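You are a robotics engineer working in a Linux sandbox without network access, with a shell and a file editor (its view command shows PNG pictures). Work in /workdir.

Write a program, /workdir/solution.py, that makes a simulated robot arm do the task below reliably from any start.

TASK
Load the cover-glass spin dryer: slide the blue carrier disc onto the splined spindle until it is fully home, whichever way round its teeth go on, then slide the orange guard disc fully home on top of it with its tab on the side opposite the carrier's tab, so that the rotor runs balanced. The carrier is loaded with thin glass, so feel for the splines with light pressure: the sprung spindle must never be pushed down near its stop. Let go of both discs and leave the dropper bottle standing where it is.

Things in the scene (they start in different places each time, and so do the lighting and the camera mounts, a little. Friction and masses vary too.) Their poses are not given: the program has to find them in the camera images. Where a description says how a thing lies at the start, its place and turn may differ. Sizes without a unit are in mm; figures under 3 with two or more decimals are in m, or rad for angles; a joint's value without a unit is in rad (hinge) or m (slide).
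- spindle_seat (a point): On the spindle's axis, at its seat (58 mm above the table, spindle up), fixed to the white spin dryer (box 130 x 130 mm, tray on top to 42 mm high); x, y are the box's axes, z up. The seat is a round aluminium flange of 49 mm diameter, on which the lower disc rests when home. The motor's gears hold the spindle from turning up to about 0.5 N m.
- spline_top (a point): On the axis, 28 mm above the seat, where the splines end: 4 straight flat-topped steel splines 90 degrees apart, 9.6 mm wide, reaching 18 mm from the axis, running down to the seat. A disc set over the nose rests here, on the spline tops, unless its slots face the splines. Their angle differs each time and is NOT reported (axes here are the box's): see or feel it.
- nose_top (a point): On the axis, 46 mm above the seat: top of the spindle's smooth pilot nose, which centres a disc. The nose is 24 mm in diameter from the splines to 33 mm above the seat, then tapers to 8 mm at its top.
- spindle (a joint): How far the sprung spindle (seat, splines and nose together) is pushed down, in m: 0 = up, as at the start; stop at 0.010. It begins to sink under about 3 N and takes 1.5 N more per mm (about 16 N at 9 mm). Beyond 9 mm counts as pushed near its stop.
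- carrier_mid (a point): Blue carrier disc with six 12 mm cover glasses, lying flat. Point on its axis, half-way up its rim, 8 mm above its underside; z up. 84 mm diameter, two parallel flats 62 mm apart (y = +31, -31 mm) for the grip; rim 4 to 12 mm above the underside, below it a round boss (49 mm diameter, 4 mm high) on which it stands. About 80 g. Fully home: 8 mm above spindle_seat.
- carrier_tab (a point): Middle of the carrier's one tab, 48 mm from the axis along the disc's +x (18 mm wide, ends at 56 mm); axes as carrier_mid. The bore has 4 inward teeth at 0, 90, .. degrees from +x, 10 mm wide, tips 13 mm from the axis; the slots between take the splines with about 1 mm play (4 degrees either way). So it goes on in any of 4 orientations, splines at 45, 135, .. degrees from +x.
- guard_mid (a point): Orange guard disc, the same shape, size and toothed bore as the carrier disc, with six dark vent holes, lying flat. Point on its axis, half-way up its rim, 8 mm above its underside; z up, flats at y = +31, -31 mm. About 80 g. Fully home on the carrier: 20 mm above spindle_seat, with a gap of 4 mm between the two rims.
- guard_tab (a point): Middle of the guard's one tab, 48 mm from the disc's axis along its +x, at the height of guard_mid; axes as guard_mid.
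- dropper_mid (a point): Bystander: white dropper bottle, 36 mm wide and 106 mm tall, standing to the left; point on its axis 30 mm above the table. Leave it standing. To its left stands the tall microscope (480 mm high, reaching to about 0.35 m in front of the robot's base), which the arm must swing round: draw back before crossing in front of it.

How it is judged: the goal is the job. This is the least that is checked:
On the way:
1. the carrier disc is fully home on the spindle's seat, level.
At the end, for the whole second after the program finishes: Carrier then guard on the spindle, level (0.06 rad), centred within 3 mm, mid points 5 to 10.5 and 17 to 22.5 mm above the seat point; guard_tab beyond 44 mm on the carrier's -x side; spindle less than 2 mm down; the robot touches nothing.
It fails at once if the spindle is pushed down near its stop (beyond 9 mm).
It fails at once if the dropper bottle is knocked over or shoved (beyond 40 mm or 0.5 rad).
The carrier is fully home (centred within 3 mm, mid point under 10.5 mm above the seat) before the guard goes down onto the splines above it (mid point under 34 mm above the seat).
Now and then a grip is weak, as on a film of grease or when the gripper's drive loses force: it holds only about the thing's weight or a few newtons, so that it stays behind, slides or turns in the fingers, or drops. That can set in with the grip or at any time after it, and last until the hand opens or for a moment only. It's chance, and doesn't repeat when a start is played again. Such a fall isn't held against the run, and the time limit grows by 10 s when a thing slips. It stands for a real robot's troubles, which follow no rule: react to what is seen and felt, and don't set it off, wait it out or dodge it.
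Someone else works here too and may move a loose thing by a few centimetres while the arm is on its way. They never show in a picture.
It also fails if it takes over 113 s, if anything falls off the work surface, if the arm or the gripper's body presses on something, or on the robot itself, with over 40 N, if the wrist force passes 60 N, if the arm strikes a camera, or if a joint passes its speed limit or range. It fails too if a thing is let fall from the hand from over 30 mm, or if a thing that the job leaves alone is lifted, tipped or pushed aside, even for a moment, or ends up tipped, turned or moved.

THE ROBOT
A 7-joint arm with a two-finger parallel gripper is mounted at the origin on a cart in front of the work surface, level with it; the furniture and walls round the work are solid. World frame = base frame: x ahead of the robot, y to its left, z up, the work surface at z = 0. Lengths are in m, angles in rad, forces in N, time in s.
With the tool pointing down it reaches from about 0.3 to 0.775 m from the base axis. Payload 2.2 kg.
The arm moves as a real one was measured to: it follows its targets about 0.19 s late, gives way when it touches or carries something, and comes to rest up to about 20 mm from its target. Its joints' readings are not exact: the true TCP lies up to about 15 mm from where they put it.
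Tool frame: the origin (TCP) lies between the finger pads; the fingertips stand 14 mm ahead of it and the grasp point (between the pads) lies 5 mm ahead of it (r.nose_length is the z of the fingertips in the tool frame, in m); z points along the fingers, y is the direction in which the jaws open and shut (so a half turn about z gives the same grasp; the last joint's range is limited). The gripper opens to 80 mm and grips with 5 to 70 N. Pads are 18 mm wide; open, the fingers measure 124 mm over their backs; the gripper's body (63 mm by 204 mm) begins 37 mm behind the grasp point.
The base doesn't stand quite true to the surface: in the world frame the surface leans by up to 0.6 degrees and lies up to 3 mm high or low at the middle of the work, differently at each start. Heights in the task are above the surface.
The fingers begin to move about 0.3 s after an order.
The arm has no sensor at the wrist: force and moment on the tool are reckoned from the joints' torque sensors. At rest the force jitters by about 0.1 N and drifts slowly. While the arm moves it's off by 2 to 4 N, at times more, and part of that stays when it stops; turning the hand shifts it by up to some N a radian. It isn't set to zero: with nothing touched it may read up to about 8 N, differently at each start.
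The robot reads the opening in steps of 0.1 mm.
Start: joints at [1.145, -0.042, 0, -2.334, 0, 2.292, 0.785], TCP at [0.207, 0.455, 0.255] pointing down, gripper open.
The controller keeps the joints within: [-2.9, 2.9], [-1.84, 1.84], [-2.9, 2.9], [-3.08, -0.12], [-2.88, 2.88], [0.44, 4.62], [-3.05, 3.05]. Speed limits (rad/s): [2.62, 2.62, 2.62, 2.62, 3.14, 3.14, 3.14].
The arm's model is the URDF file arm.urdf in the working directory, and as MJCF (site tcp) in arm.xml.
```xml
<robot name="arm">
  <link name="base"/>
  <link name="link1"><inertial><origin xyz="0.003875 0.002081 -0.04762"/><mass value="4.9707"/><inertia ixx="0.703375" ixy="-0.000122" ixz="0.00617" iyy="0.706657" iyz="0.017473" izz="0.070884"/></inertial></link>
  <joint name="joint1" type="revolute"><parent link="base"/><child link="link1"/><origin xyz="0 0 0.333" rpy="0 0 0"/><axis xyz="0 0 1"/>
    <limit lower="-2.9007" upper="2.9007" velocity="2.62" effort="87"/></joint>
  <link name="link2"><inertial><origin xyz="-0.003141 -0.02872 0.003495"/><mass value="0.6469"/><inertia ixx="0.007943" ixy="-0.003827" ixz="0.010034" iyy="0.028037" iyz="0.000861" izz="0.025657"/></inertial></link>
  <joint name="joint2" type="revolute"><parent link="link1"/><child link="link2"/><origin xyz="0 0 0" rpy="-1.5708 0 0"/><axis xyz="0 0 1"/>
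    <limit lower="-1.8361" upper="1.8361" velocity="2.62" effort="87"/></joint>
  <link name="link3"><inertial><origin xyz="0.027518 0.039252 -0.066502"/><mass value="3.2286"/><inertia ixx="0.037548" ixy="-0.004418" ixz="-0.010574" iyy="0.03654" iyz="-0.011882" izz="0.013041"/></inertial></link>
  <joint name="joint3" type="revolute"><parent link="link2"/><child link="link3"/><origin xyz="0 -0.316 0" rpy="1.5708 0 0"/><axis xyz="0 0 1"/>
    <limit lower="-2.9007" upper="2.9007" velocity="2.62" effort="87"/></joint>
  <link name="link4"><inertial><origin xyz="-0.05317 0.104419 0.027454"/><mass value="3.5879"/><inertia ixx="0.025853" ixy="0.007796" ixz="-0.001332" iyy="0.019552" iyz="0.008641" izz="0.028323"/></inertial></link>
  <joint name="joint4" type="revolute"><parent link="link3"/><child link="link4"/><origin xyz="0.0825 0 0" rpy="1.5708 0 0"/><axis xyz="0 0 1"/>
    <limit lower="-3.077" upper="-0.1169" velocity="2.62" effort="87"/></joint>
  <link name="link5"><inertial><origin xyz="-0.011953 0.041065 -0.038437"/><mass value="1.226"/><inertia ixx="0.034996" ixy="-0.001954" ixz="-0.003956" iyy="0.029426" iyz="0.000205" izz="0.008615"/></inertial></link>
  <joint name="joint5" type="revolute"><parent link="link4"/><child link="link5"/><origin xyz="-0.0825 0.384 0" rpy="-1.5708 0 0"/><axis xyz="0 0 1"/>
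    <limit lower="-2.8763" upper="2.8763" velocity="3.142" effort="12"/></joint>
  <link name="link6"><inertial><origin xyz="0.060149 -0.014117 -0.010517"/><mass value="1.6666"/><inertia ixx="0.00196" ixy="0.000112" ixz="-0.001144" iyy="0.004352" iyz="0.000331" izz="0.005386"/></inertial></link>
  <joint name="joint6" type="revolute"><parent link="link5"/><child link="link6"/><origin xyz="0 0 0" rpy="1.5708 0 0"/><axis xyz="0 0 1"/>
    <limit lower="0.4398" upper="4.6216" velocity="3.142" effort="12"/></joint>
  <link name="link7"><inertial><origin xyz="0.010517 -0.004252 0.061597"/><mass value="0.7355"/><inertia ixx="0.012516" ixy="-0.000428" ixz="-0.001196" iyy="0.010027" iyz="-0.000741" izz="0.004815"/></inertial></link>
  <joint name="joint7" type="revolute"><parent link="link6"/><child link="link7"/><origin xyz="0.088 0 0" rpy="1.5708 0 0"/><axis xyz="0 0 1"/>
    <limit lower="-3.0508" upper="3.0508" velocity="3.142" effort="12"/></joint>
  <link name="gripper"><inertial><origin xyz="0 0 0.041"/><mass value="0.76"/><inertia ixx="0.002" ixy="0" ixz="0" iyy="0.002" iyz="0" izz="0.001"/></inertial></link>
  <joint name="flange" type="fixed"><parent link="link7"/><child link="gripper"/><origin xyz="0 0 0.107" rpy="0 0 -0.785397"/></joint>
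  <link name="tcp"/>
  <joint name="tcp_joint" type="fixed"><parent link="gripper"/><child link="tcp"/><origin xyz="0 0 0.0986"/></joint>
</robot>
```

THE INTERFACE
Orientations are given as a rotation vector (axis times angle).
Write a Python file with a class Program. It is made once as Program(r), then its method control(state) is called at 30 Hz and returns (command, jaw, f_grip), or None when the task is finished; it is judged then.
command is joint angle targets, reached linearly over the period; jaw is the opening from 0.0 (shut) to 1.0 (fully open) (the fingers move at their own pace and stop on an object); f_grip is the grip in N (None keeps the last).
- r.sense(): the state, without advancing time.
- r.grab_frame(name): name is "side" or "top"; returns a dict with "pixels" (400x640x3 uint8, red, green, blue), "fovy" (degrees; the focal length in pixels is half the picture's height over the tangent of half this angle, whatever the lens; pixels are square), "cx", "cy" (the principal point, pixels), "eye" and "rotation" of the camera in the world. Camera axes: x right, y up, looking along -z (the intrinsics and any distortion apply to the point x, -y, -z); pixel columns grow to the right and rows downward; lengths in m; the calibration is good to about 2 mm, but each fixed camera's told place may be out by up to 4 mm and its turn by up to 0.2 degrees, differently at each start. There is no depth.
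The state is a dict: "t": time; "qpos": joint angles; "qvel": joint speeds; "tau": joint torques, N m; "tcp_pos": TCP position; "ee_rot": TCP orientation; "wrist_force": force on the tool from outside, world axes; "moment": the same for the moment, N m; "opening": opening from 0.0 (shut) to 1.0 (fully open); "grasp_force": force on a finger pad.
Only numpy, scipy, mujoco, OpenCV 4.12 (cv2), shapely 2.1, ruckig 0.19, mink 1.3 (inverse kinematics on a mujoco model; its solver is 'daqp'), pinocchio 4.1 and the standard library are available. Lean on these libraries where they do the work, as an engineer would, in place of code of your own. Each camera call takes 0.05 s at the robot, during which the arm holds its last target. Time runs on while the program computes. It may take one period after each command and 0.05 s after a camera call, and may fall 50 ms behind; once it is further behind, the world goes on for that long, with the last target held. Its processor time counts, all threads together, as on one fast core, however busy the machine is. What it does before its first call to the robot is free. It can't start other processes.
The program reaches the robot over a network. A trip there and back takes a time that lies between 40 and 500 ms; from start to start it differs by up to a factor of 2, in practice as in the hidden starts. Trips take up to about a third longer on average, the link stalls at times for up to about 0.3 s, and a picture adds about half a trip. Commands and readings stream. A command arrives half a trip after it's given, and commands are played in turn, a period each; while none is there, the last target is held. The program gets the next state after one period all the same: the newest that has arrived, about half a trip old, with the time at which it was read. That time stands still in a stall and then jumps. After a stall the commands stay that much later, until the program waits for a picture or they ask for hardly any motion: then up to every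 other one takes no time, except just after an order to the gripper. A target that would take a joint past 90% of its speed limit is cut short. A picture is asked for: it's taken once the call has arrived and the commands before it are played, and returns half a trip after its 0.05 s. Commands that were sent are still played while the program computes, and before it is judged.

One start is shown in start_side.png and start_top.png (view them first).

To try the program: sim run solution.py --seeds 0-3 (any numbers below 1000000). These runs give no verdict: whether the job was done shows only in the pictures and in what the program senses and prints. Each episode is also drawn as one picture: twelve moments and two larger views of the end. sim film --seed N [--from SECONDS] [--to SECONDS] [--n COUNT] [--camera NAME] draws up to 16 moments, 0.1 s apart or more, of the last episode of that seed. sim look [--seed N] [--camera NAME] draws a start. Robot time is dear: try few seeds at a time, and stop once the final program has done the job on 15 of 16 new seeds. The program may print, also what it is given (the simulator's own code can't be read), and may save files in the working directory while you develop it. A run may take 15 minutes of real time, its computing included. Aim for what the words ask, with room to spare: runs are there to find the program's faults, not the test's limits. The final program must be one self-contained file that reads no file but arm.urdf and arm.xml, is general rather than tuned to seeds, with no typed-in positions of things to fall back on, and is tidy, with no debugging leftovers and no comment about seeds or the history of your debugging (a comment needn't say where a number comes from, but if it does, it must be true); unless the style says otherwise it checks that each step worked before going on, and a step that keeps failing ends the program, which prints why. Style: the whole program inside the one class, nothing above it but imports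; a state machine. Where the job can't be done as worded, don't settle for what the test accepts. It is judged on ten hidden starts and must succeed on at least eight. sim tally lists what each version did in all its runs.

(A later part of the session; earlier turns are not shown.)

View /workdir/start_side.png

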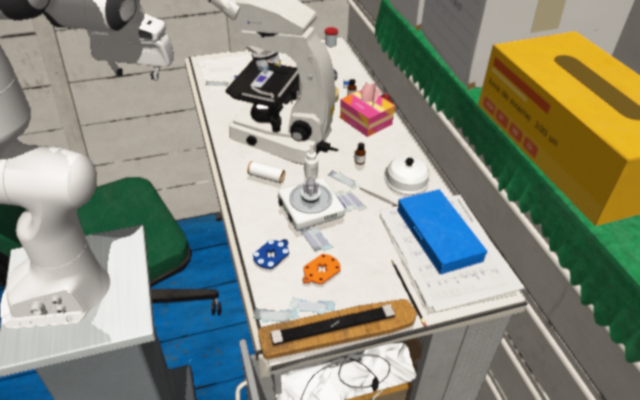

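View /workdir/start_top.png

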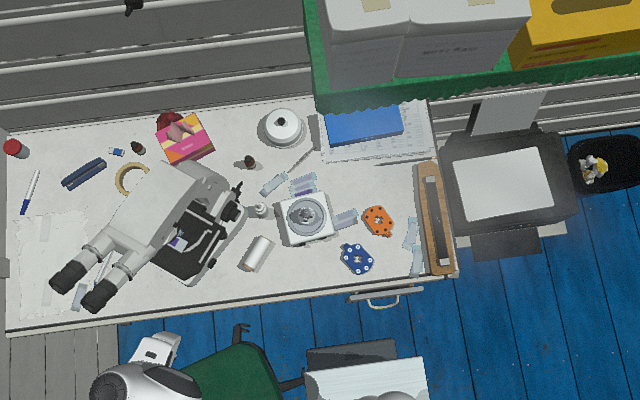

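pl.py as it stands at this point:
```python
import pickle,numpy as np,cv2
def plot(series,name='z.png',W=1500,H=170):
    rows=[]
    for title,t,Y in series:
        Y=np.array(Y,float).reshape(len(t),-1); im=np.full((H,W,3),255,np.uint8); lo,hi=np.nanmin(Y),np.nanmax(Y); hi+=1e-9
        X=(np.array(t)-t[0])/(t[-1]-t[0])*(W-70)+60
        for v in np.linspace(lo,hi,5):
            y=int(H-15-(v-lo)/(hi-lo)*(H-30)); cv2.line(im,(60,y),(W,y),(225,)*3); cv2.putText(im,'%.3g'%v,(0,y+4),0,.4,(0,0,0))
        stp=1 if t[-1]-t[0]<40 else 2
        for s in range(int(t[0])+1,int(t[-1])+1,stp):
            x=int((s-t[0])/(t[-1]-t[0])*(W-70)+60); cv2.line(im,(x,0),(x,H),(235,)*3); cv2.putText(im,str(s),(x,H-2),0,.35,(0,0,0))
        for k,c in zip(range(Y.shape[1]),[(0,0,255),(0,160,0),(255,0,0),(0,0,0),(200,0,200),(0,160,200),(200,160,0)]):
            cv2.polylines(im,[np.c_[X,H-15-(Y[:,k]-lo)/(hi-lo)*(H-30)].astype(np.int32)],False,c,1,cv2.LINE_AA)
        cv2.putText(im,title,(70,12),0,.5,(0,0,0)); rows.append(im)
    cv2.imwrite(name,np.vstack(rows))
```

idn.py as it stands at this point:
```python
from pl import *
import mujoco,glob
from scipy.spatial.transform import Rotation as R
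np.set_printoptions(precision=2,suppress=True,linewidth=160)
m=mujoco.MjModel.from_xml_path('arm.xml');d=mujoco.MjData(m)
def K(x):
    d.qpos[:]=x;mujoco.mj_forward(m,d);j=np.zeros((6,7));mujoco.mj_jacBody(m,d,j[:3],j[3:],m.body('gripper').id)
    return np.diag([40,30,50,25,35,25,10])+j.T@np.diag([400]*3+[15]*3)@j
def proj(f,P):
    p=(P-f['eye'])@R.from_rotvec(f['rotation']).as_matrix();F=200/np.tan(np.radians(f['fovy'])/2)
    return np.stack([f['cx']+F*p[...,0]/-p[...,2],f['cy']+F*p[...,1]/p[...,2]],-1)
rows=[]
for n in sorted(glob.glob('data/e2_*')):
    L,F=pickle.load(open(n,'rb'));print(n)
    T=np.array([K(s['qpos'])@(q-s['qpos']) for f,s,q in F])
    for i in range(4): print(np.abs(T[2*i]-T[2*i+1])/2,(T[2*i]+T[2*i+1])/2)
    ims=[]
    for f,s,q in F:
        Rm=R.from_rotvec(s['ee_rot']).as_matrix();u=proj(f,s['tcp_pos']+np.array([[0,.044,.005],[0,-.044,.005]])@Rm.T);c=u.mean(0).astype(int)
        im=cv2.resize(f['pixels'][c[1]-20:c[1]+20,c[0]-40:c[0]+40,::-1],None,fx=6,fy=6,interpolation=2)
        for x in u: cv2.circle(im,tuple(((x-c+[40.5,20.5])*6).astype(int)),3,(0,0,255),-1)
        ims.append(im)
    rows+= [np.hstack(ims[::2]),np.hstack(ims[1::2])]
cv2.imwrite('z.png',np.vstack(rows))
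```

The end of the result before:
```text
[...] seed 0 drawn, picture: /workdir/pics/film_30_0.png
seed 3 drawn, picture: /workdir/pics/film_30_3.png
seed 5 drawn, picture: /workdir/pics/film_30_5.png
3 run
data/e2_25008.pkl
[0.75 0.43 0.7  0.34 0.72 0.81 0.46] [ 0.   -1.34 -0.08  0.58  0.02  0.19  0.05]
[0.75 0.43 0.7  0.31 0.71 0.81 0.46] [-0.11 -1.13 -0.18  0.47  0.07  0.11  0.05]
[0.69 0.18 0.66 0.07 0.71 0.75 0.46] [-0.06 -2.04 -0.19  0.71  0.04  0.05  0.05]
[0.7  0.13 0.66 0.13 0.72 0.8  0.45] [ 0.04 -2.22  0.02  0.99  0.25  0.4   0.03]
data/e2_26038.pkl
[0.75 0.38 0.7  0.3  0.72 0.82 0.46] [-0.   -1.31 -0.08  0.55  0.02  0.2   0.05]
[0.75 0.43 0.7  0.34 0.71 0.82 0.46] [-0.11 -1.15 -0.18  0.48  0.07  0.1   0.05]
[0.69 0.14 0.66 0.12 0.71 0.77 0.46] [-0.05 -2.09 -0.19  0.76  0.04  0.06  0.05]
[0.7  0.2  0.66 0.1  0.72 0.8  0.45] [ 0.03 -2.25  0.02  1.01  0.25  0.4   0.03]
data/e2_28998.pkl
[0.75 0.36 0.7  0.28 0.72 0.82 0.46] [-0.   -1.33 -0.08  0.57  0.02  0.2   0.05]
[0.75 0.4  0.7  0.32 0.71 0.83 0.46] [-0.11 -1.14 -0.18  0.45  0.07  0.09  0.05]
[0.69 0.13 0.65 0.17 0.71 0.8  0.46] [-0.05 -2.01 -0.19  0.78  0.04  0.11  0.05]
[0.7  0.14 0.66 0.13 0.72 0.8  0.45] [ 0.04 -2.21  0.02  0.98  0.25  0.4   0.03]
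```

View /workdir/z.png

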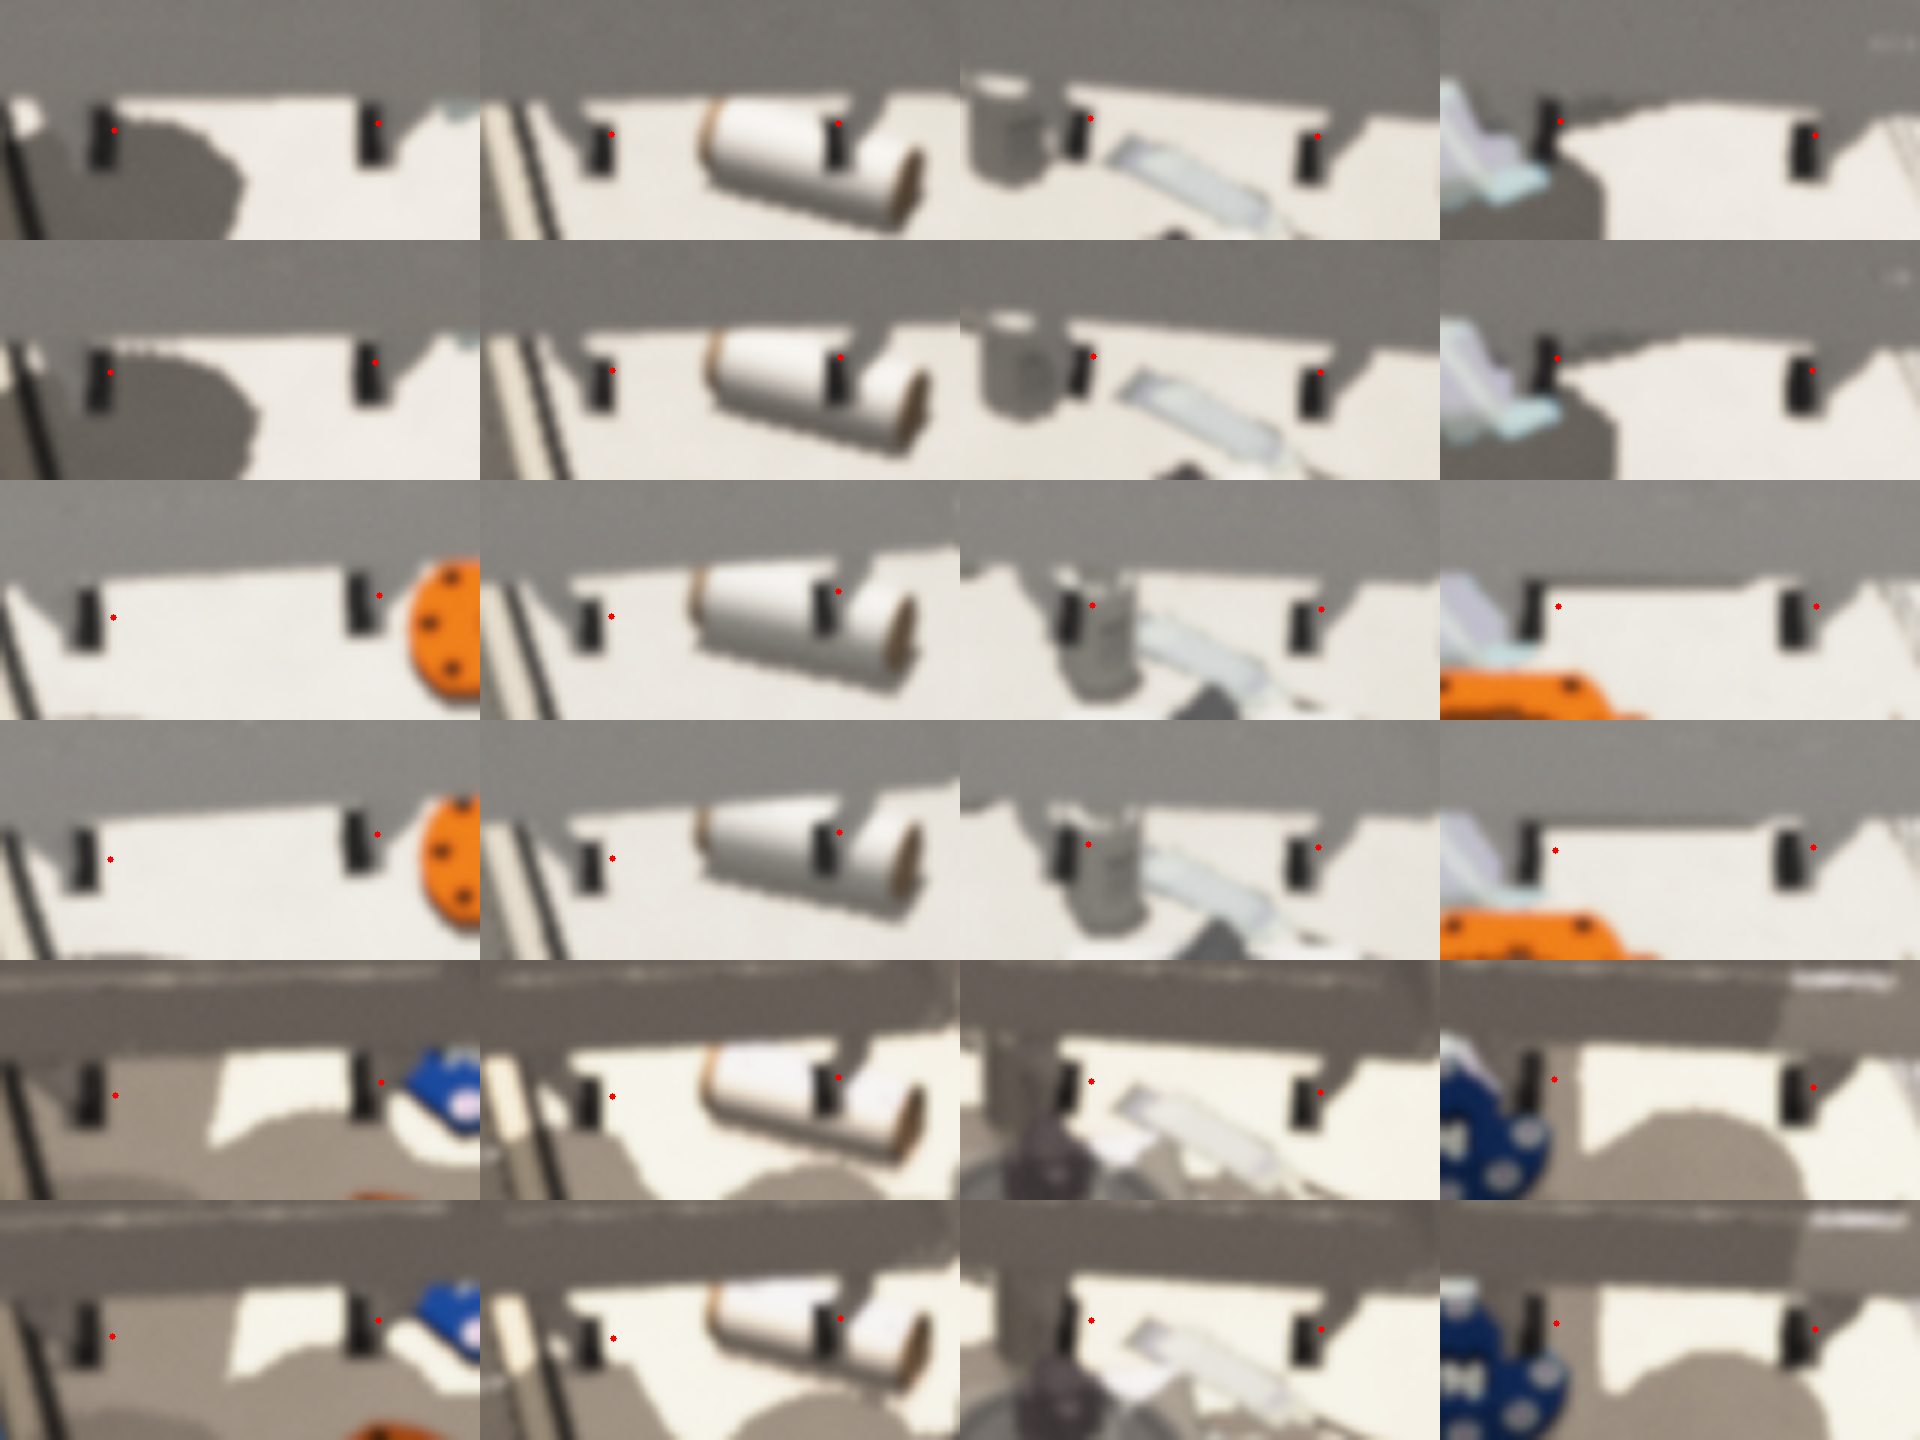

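```bash
cd /workdir; cat > idn.py <<'E'
from pl import *
import mujoco,glob
np.set_printoptions(precision=2,suppress=True,linewidth=160)
m=mujoco.MjModel.from_xml_path('arm.xml');d=mujoco.MjData(m)
def mod(s):
    d.qpos[:]=s['qpos'];mujoco.mj_forward(m,d);j=np.zeros((6,7));mujoco.mj_jacBody(m,d,j[:3],j[3:],m.body('gripper').id)
    j7=np.zeros((6,7));mujoco.mj_jacBody(m,d,j7[:3],j7[3:],m.body('link7').id)
    return np.diag([40,30,50,25,35,25,10])+j.T@np.diag([400]*3+[15]*3)@j, s['tau']-d.qfrc_bias+j7.T@np.r_[s['wrist_force'],s['moment']],j,d.qfrc_bias.copy()
for n in sorted(glob.glob('data/e2_*'))[:2]:
    L,F=pickle.load(open(n,'rb'));print(n)
    for f,s,q in F:
        K,T,j,G=mod(s);c=K@(q-s['qpos']);print(c,T,c-T,j[2,[1,3,5]],G[[1,3,5]])
L,F=pickle.load(open('data/e1.pkl','rb'))
t=np.array([l['t'] for l in L]);C=np.array([mod(L[i])[0]@(L[max(i-15,0)]['q']-L[i]['qpos']) for i in range(len(L))]);T=np.array([mod(l)[1] for l in L]);v=np.array([l['qvel'] for l in L])
I=(t>17)&(t<38.3)
plot([('C T v %d'%(k+1),t[I],np.c_[C[I,k],T[I,k],v[I,k]*20].clip(-4,4)) for k in (0,1,3,5)],H=300)
E
python idn.py
```

View /workdir/z.png

```text
data/e2_25008.pkl
[-0.75 -0.91  0.62  0.25 -0.7  -0.62 -0.41] [-0.86 -0.72  0.51 -0.47 -0.88 -1.09 -0.47] [ 0.11 -0.19  0.11  0.71  0.18  0.47  0.06] [-0.45  0.35  0.09] [-25.75  16.87   2.31]
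[ 0.75 -1.76 -0.78  0.92  0.74  1.    0.51] [ 0.6  -1.91 -0.91  0.56  0.62  0.9   0.45] [0.15 0.15 0.13 0.36 0.11 0.1  0.05] [-0.45  0.35  0.09] [-25.8   16.89   2.25]
[-0.86 -0.7   0.52  0.16 -0.65 -0.7  -0.41] [-0.85 -0.71  0.55 -0.44 -0.74 -1.03 -0.46] [-0.01  0.01 -0.02  0.6   0.09  0.33  0.05] [-0.44  0.35  0.09] [-24.92  16.82   2.36]
[ 0.64 -1.56 -0.88  0.78  0.78  0.91  0.5 ] [ 0.56 -1.72 -0.96  0.31  0.67  0.77  0.45] [0.08 0.16 0.08 0.47 0.11 0.15 0.05] [-0.44  0.35  0.09] [-24.99  16.84   2.29]
[-0.75 -2.22  0.46  0.64 -0.68 -0.7  -0.41] [-0.79 -2.03  0.38 -0.09 -0.76 -1.19 -0.46] [ 0.04 -0.19  0.08  0.73  0.08  0.49  0.05] [-0.62  0.41  0.09] [-40.89  19.92   2.36]
[ 0.63 -1.86 -0.85  0.79  0.75  0.8   0.5 ] [ 0.49 -2.03 -1.05  0.49  0.61  0.7   0.46] [0.14 0.17 0.21 0.3  0.14 0.1  0.04] [-0.62  0.41  0.09] [-40.75  19.98   2.3 ]
[-0.67 -2.35  0.67  0.86 -0.47 -0.4  -0.42] [-0.75 -2.6   0.59  0.62 -0.54 -0.47 -0.46] [0.09 0.25 0.09 0.24 0.06 0.07 0.04] [-0.6   0.4   0.09] [-39.1   19.18   2.25]
[ 0.74 -2.08 -0.64  1.13  0.96  1.2   0.49] [ 0.38 -2.29 -0.83  0.92  1.17  1.29  0.46] [ 0.36  0.21  0.19  0.21 -0.2  -0.09  0.02] [-0.6   0.4   0.09] [-38.95  19.25   2.19]
data/e2_26038.pkl
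[-0.75 -0.93  0.62  0.26 -0.7  -0.62 -0.41] [-0.88 -0.83  0.49 -0.   -0.98 -0.75 -0.47] [ 0.13 -0.1   0.13  0.26  0.28  0.12  0.06] [-0.45  0.35  0.09] [-25.76  16.87   2.31]
[ 0.75 -1.68 -0.78  0.85  0.74  1.01  0.51] [ 0.58 -1.82 -0.97  0.84  0.41  1.05  0.46] [ 0.17  0.13  0.19  0.01  0.33 -0.04  0.05] [-0.45  0.35  0.09] [-25.79  16.91   2.25]
[-0.86 -0.72  0.52  0.14 -0.65 -0.72 -0.41] [-1.   -0.3   0.4  -0.57 -0.87 -1.23 -0.45] [ 0.13 -0.42  0.13  0.71  0.22  0.51  0.04] [-0.44  0.35  0.09] [-24.93  16.81   2.36]
[ 0.64 -1.58 -0.89  0.83  0.78  0.92  0.51] [ 0.49 -1.58 -1.    0.54  0.56  0.77  0.46] [ 0.15 -0.    0.11  0.29  0.22  0.15  0.05] [-0.44  0.35  0.09] [-24.98  16.83   2.29]
[-0.74 -2.22  0.47  0.64 -0.68 -0.7  -0.41] [-0.89 -1.82  0.17 -0.01 -1.   -1.22 -0.48] [ 0.14 -0.41  0.3   0.65  0.32  0.52  0.07] [-0.62  0.41  0.09] [-40.89  19.92   2.36]
[ 0.64 -1.95 -0.85  0.87  0.75  0.83  0.5 ] [ 0.32 -1.65 -1.31  0.35  0.44  0.4   0.44] [ 0.33 -0.29  0.47  0.52  0.31  0.43  0.06] [-0.62  0.41  0.09] [-40.74  19.97   2.3 ]
[-0.67 -2.45  0.67  0.91 -0.47 -0.4  -0.42] [-0.84 -2.32  0.74  0.58 -0.15 -0.61 -0.47] [ 0.17 -0.13 -0.07  0.33 -0.32  0.21  0.05] [-0.6   0.4   0.09] [-39.11  19.17   2.25]
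[ 0.73 -2.05 -0.64  1.11  0.97  1.2   0.49] [ 0.53 -2.15 -0.63  1.02  1.22  1.14  0.47] [ 0.21  0.1  -0.01  0.09 -0.26  0.06  0.02] [-0.6   0.4   0.09] [-38.95  19.25   2.19]
```

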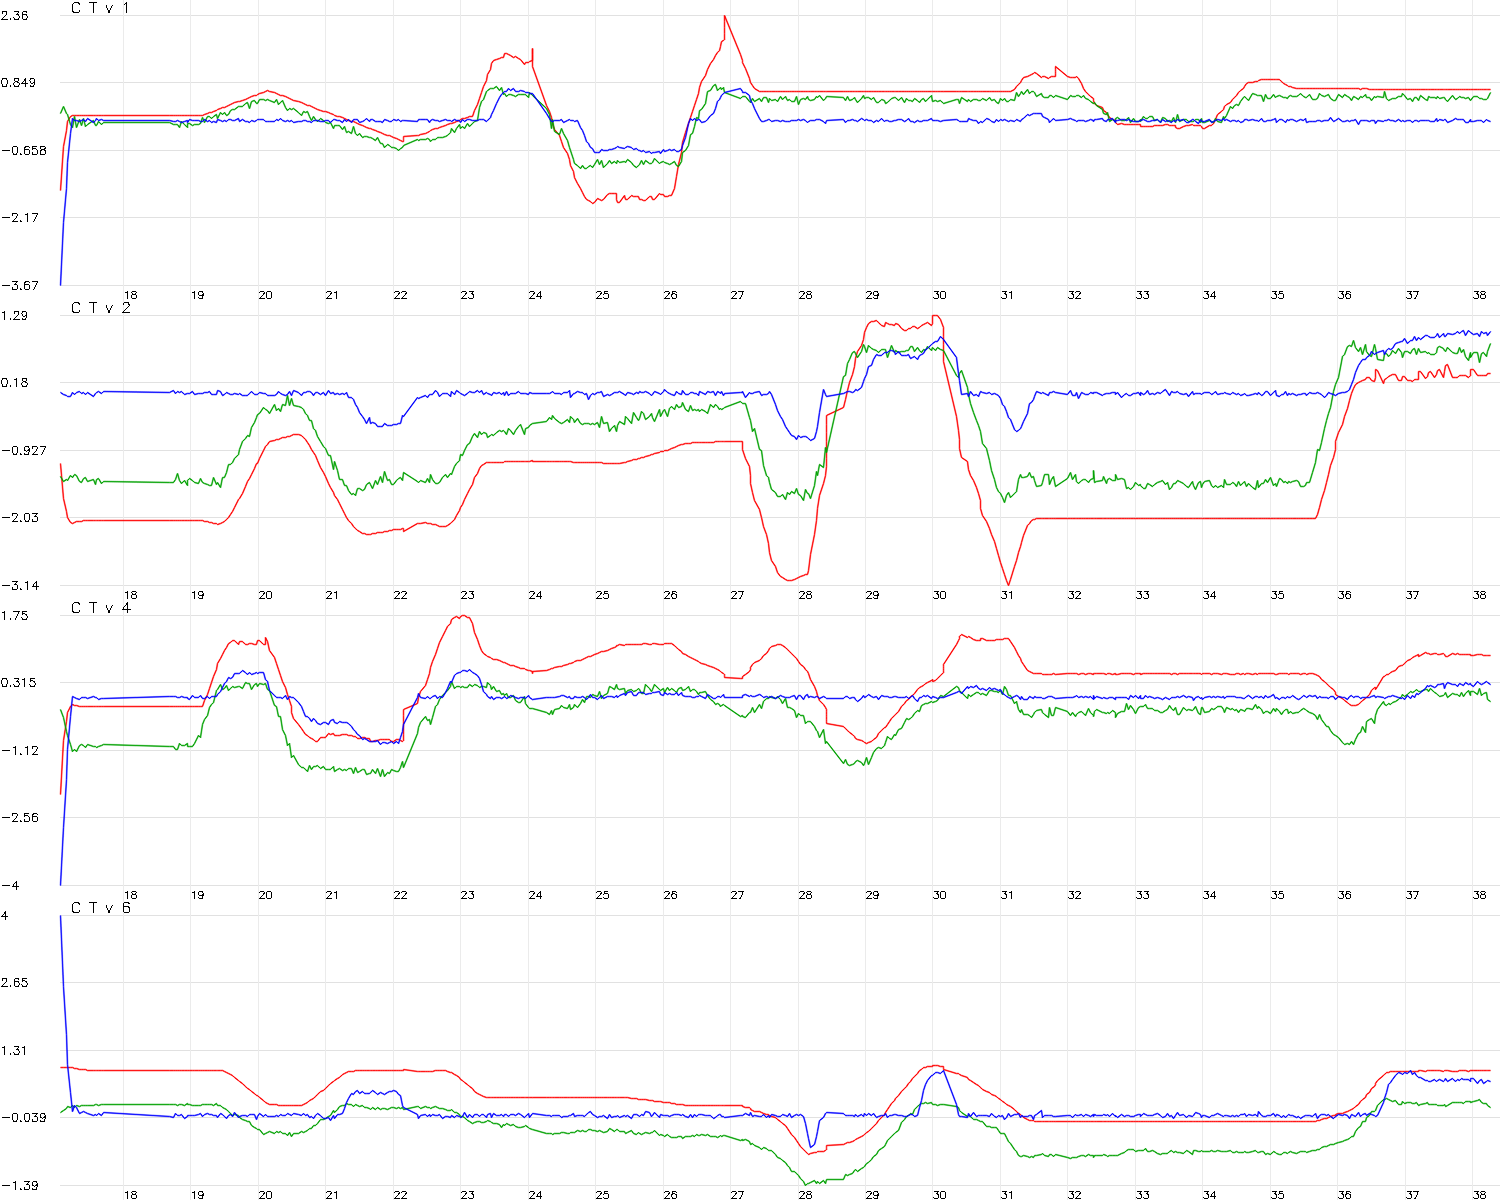

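```bash
cd /workdir; cat > v.py <<'E'
import pickle,cv2,numpy as np
from scipy.spatial.transform import Rotation as R
np.set_printoptions(precision=2,suppress=True,linewidth=160)
def proj(f,P):
    p=(P-f['eye'])@R.from_rotvec(f['rotation']).as_matrix();F=200/np.tan(np.radians(f['fovy'])/2)
    return np.stack([f['cx']+F*p[...,0]/-p[...,2],f['cy']+F*p[...,1]/p[...,2]],-1)
def rect(f,c,half,z,res,img=None):
    a=np.arange(-half,half+res/2,res);X,Y=np.meshgrid(c[0]-a,c[1]-a,indexing='ij')
    u=proj(f,np.stack([X,Y,0*X+z],-1)).astype(np.float32)
    return cv2.remap(f['pixels'][...,::-1] if img is None else img,u[...,0],u[...,1],cv2.INTER_CUBIC)
def load(s): return pickle.load(open('data/s%d.pkl'%s,'rb'))
def tray(f):
    g=rect(f,(.58,.05),.24,.042,.002).astype(np.float32).mean(2);g=np.log(g+10)
    a=np.arange(-32,33)*2.;r=np.hypot(*np.meshgrid(a,a))
    gx,gy=cv2.Sobel(g,-1,1,0),cv2.Sobel(g,-1,0,1);n=np.hypot(gx,gy)+.1;gx/=n;gy/=n
    k=np.exp(-((r-52)/2)**2);X,Y=np.meshgrid(a,a)
    sc=(cv2.filter2D(gx,-1,k*X/(r+1e-6))+cv2.filter2D(gy,-1,k*Y/(r+1e-6)))/k.sum()
    i,j=np.unravel_index(sc.argmax(),sc.shape);return np.array([.82-i*.002,.29-j*.002]),sc.max()
E
python - <<'E'
from v import *
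A=[];B=[];P=[]
for s in range(24):
    t,sd=load(s);c,sc=tray(t);c2,sc2=tray(sd);print(s,c*1e3,round(sc,2),(c2-c)*1e3,round(sc2,2))
    A.append(rect(t,c,.06,.042,.0004)); 
    u=proj(sd,np.r_[c2,.07]).astype(int);B.append(cv2.resize(sd['pixels'][u[1]-25:u[1]+25,u[0]-25:u[0]+25,::-1],(301,301),interpolation=2))
cv2.imwrite('z0.png',np.vstack([np.hstack(A[i:i+6]) for i in range(0,24,6)]))
cv2.imwrite('z1.png',np.vstack([np.hstack(B[i:i+6]) for i in range(0,24,6)]))
E
```

View /workdir/z0.png

View /workdir/z1.png

```text
0 [628.  50.] 0.67 [-4. -2.] 0.78
1 [590. 112.] 0.73 [  6. -16.] 0.77
2 [604. 146.] 0.61 [-2.  2.] 0.65
3 [608.  46.] 0.67 [  2. -10.] 0.76
4 [630.  72.] 0.6 [ 4. -8.] 0.72
5 [570. 102.] 0.56 [ 2. -6.] 0.68
6 [624.  56.] 0.52 [ 4. -2.] 0.73
7 [626. 102.] 0.59 [-2. -4.] 0.68
8 [594.  -2.] 0.55 [  2. -16.] 0.72
9 [636.  54.] 0.58 [-8. -6.] 0.76
10 [600. 102.] 0.59 [0. 0.] 0.65
11 [590.  56.] 0.72 [ 8. -2.] 0.74
12 [612. 154.] 0.6 [-4. -8.] 0.72
13 [666. 132.] 0.66 [-4. -6.] 0.71
14 [636.  66.] 0.57 [ -6. -16.] 0.78
15 [620. 104.] 0.49 [  0. -14.] 0.67
16 [548.  52.] 0.61 [ 6. -4.] 0.75
17 [556.  10.] 0.65 [  2. -12.] 0.73
18 [618.  92.] 0.69 [ 0. -4.] 0.74
19 [620. 110.] 0.61 [  0. -12.] 0.71
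20 [590.   8.] 0.6 [0. 0.] 0.61
21 [634.  84.] 0.63 [-10. -14.] 0.74
22 [580.  78.] 0.5 [-2. -2.] 0.73
23 [630.  74.] 0.62 [-4.  4.] 0.73
```

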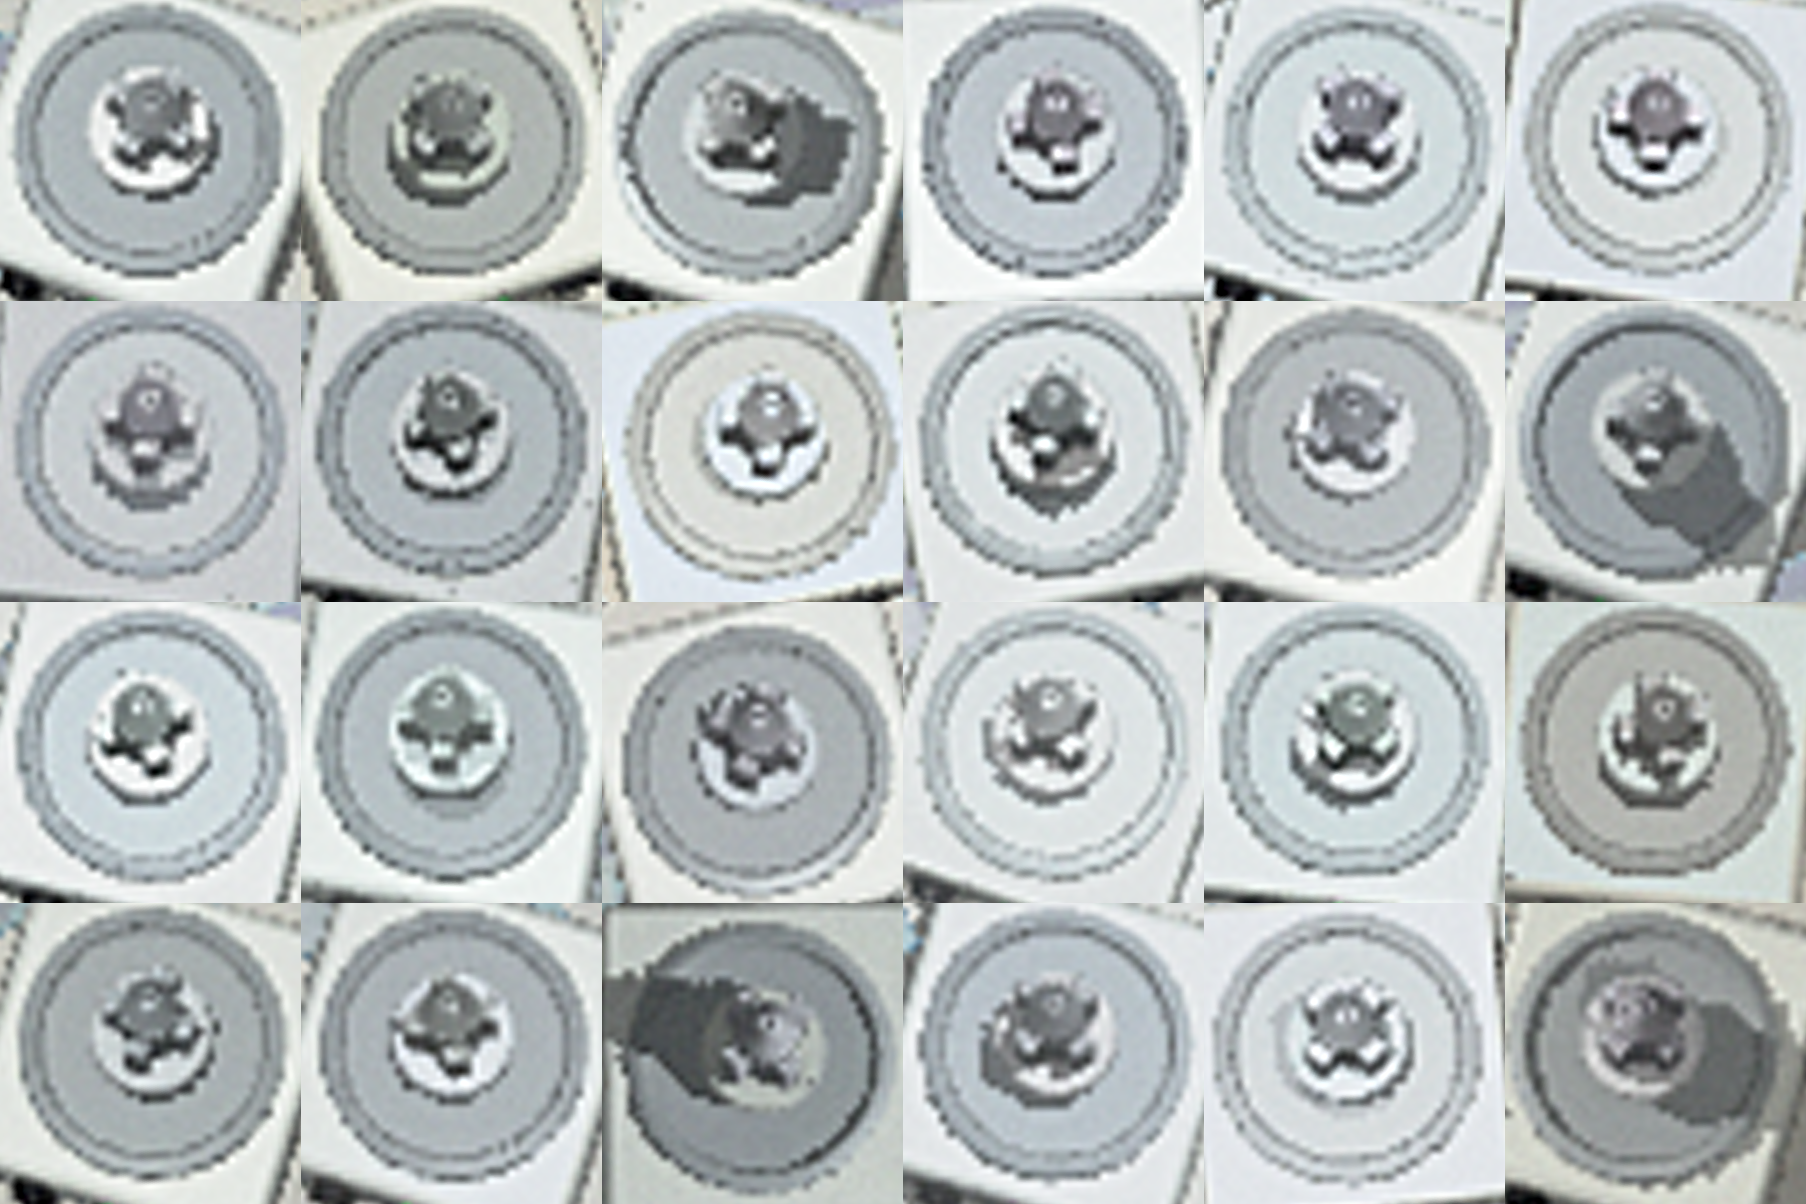

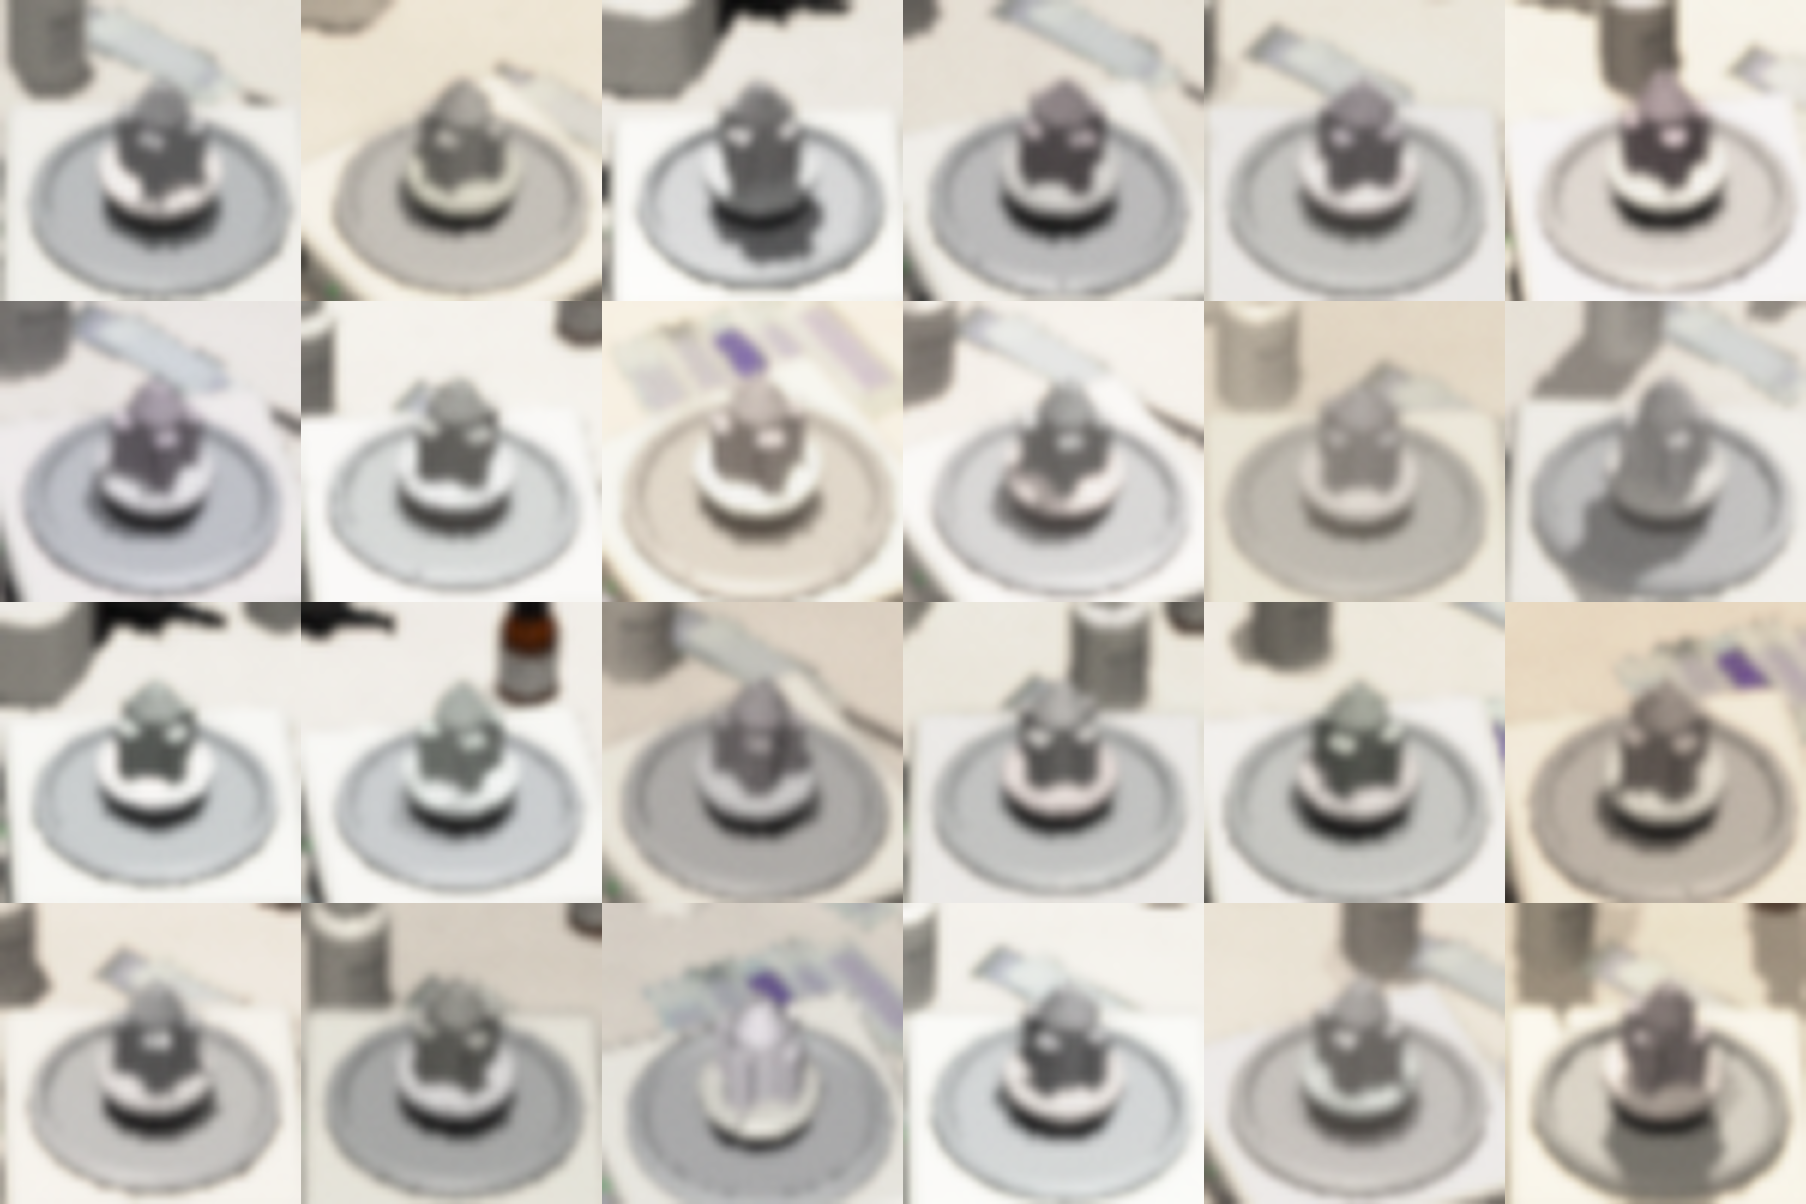

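```bash
cd /workdir; python - <<'E'
from v import *
A=[];B=[];C=[]
# rough bottle spots read off the rectified sheet
for s,(px,py) in {0:(59,89),1:(502-389,195),3:(1210-1167,111),13:(484-389,1004-834),20:(63,1495-1390),23:(1206-1167,1477-1390)}.items():
    t,sd=load(s);c=np.array([.8-py*.0018-.008,.3-px*.0018-.004])
    for f,L,h in((t,A,20),(sd,B,30)):
        u=proj(f,np.r_[c,.05]).astype(int);L.append(cv2.resize(f['pixels'][u[1]-h:u[1]+h,u[0]-h:u[0]+h,::-1],(301,301),interpolation=2))
for s,(px,py) in {0:(111,187),1:(458-389,220),3:(1294-1167,202)}.items():
    t,sd=load(s);c=np.array([.8-py*.0018,.3-px*.0018])
    C+=[rect(f,c,.06,.012,.0004) for f in (t,sd)]
cv2.imwrite('z0.png',np.vstack([np.hstack(x) for x in (A,B,C)]))
E
sim look --seed 1; sim film --seed 0 --from 5 --to 20 --n 4
```

View /workdir/z0.png

View /workdir/pics/film_27_0.png

```text
picture: /workdir/pics/look_1.png
picture: /workdir/pics/part_0_0.png
```

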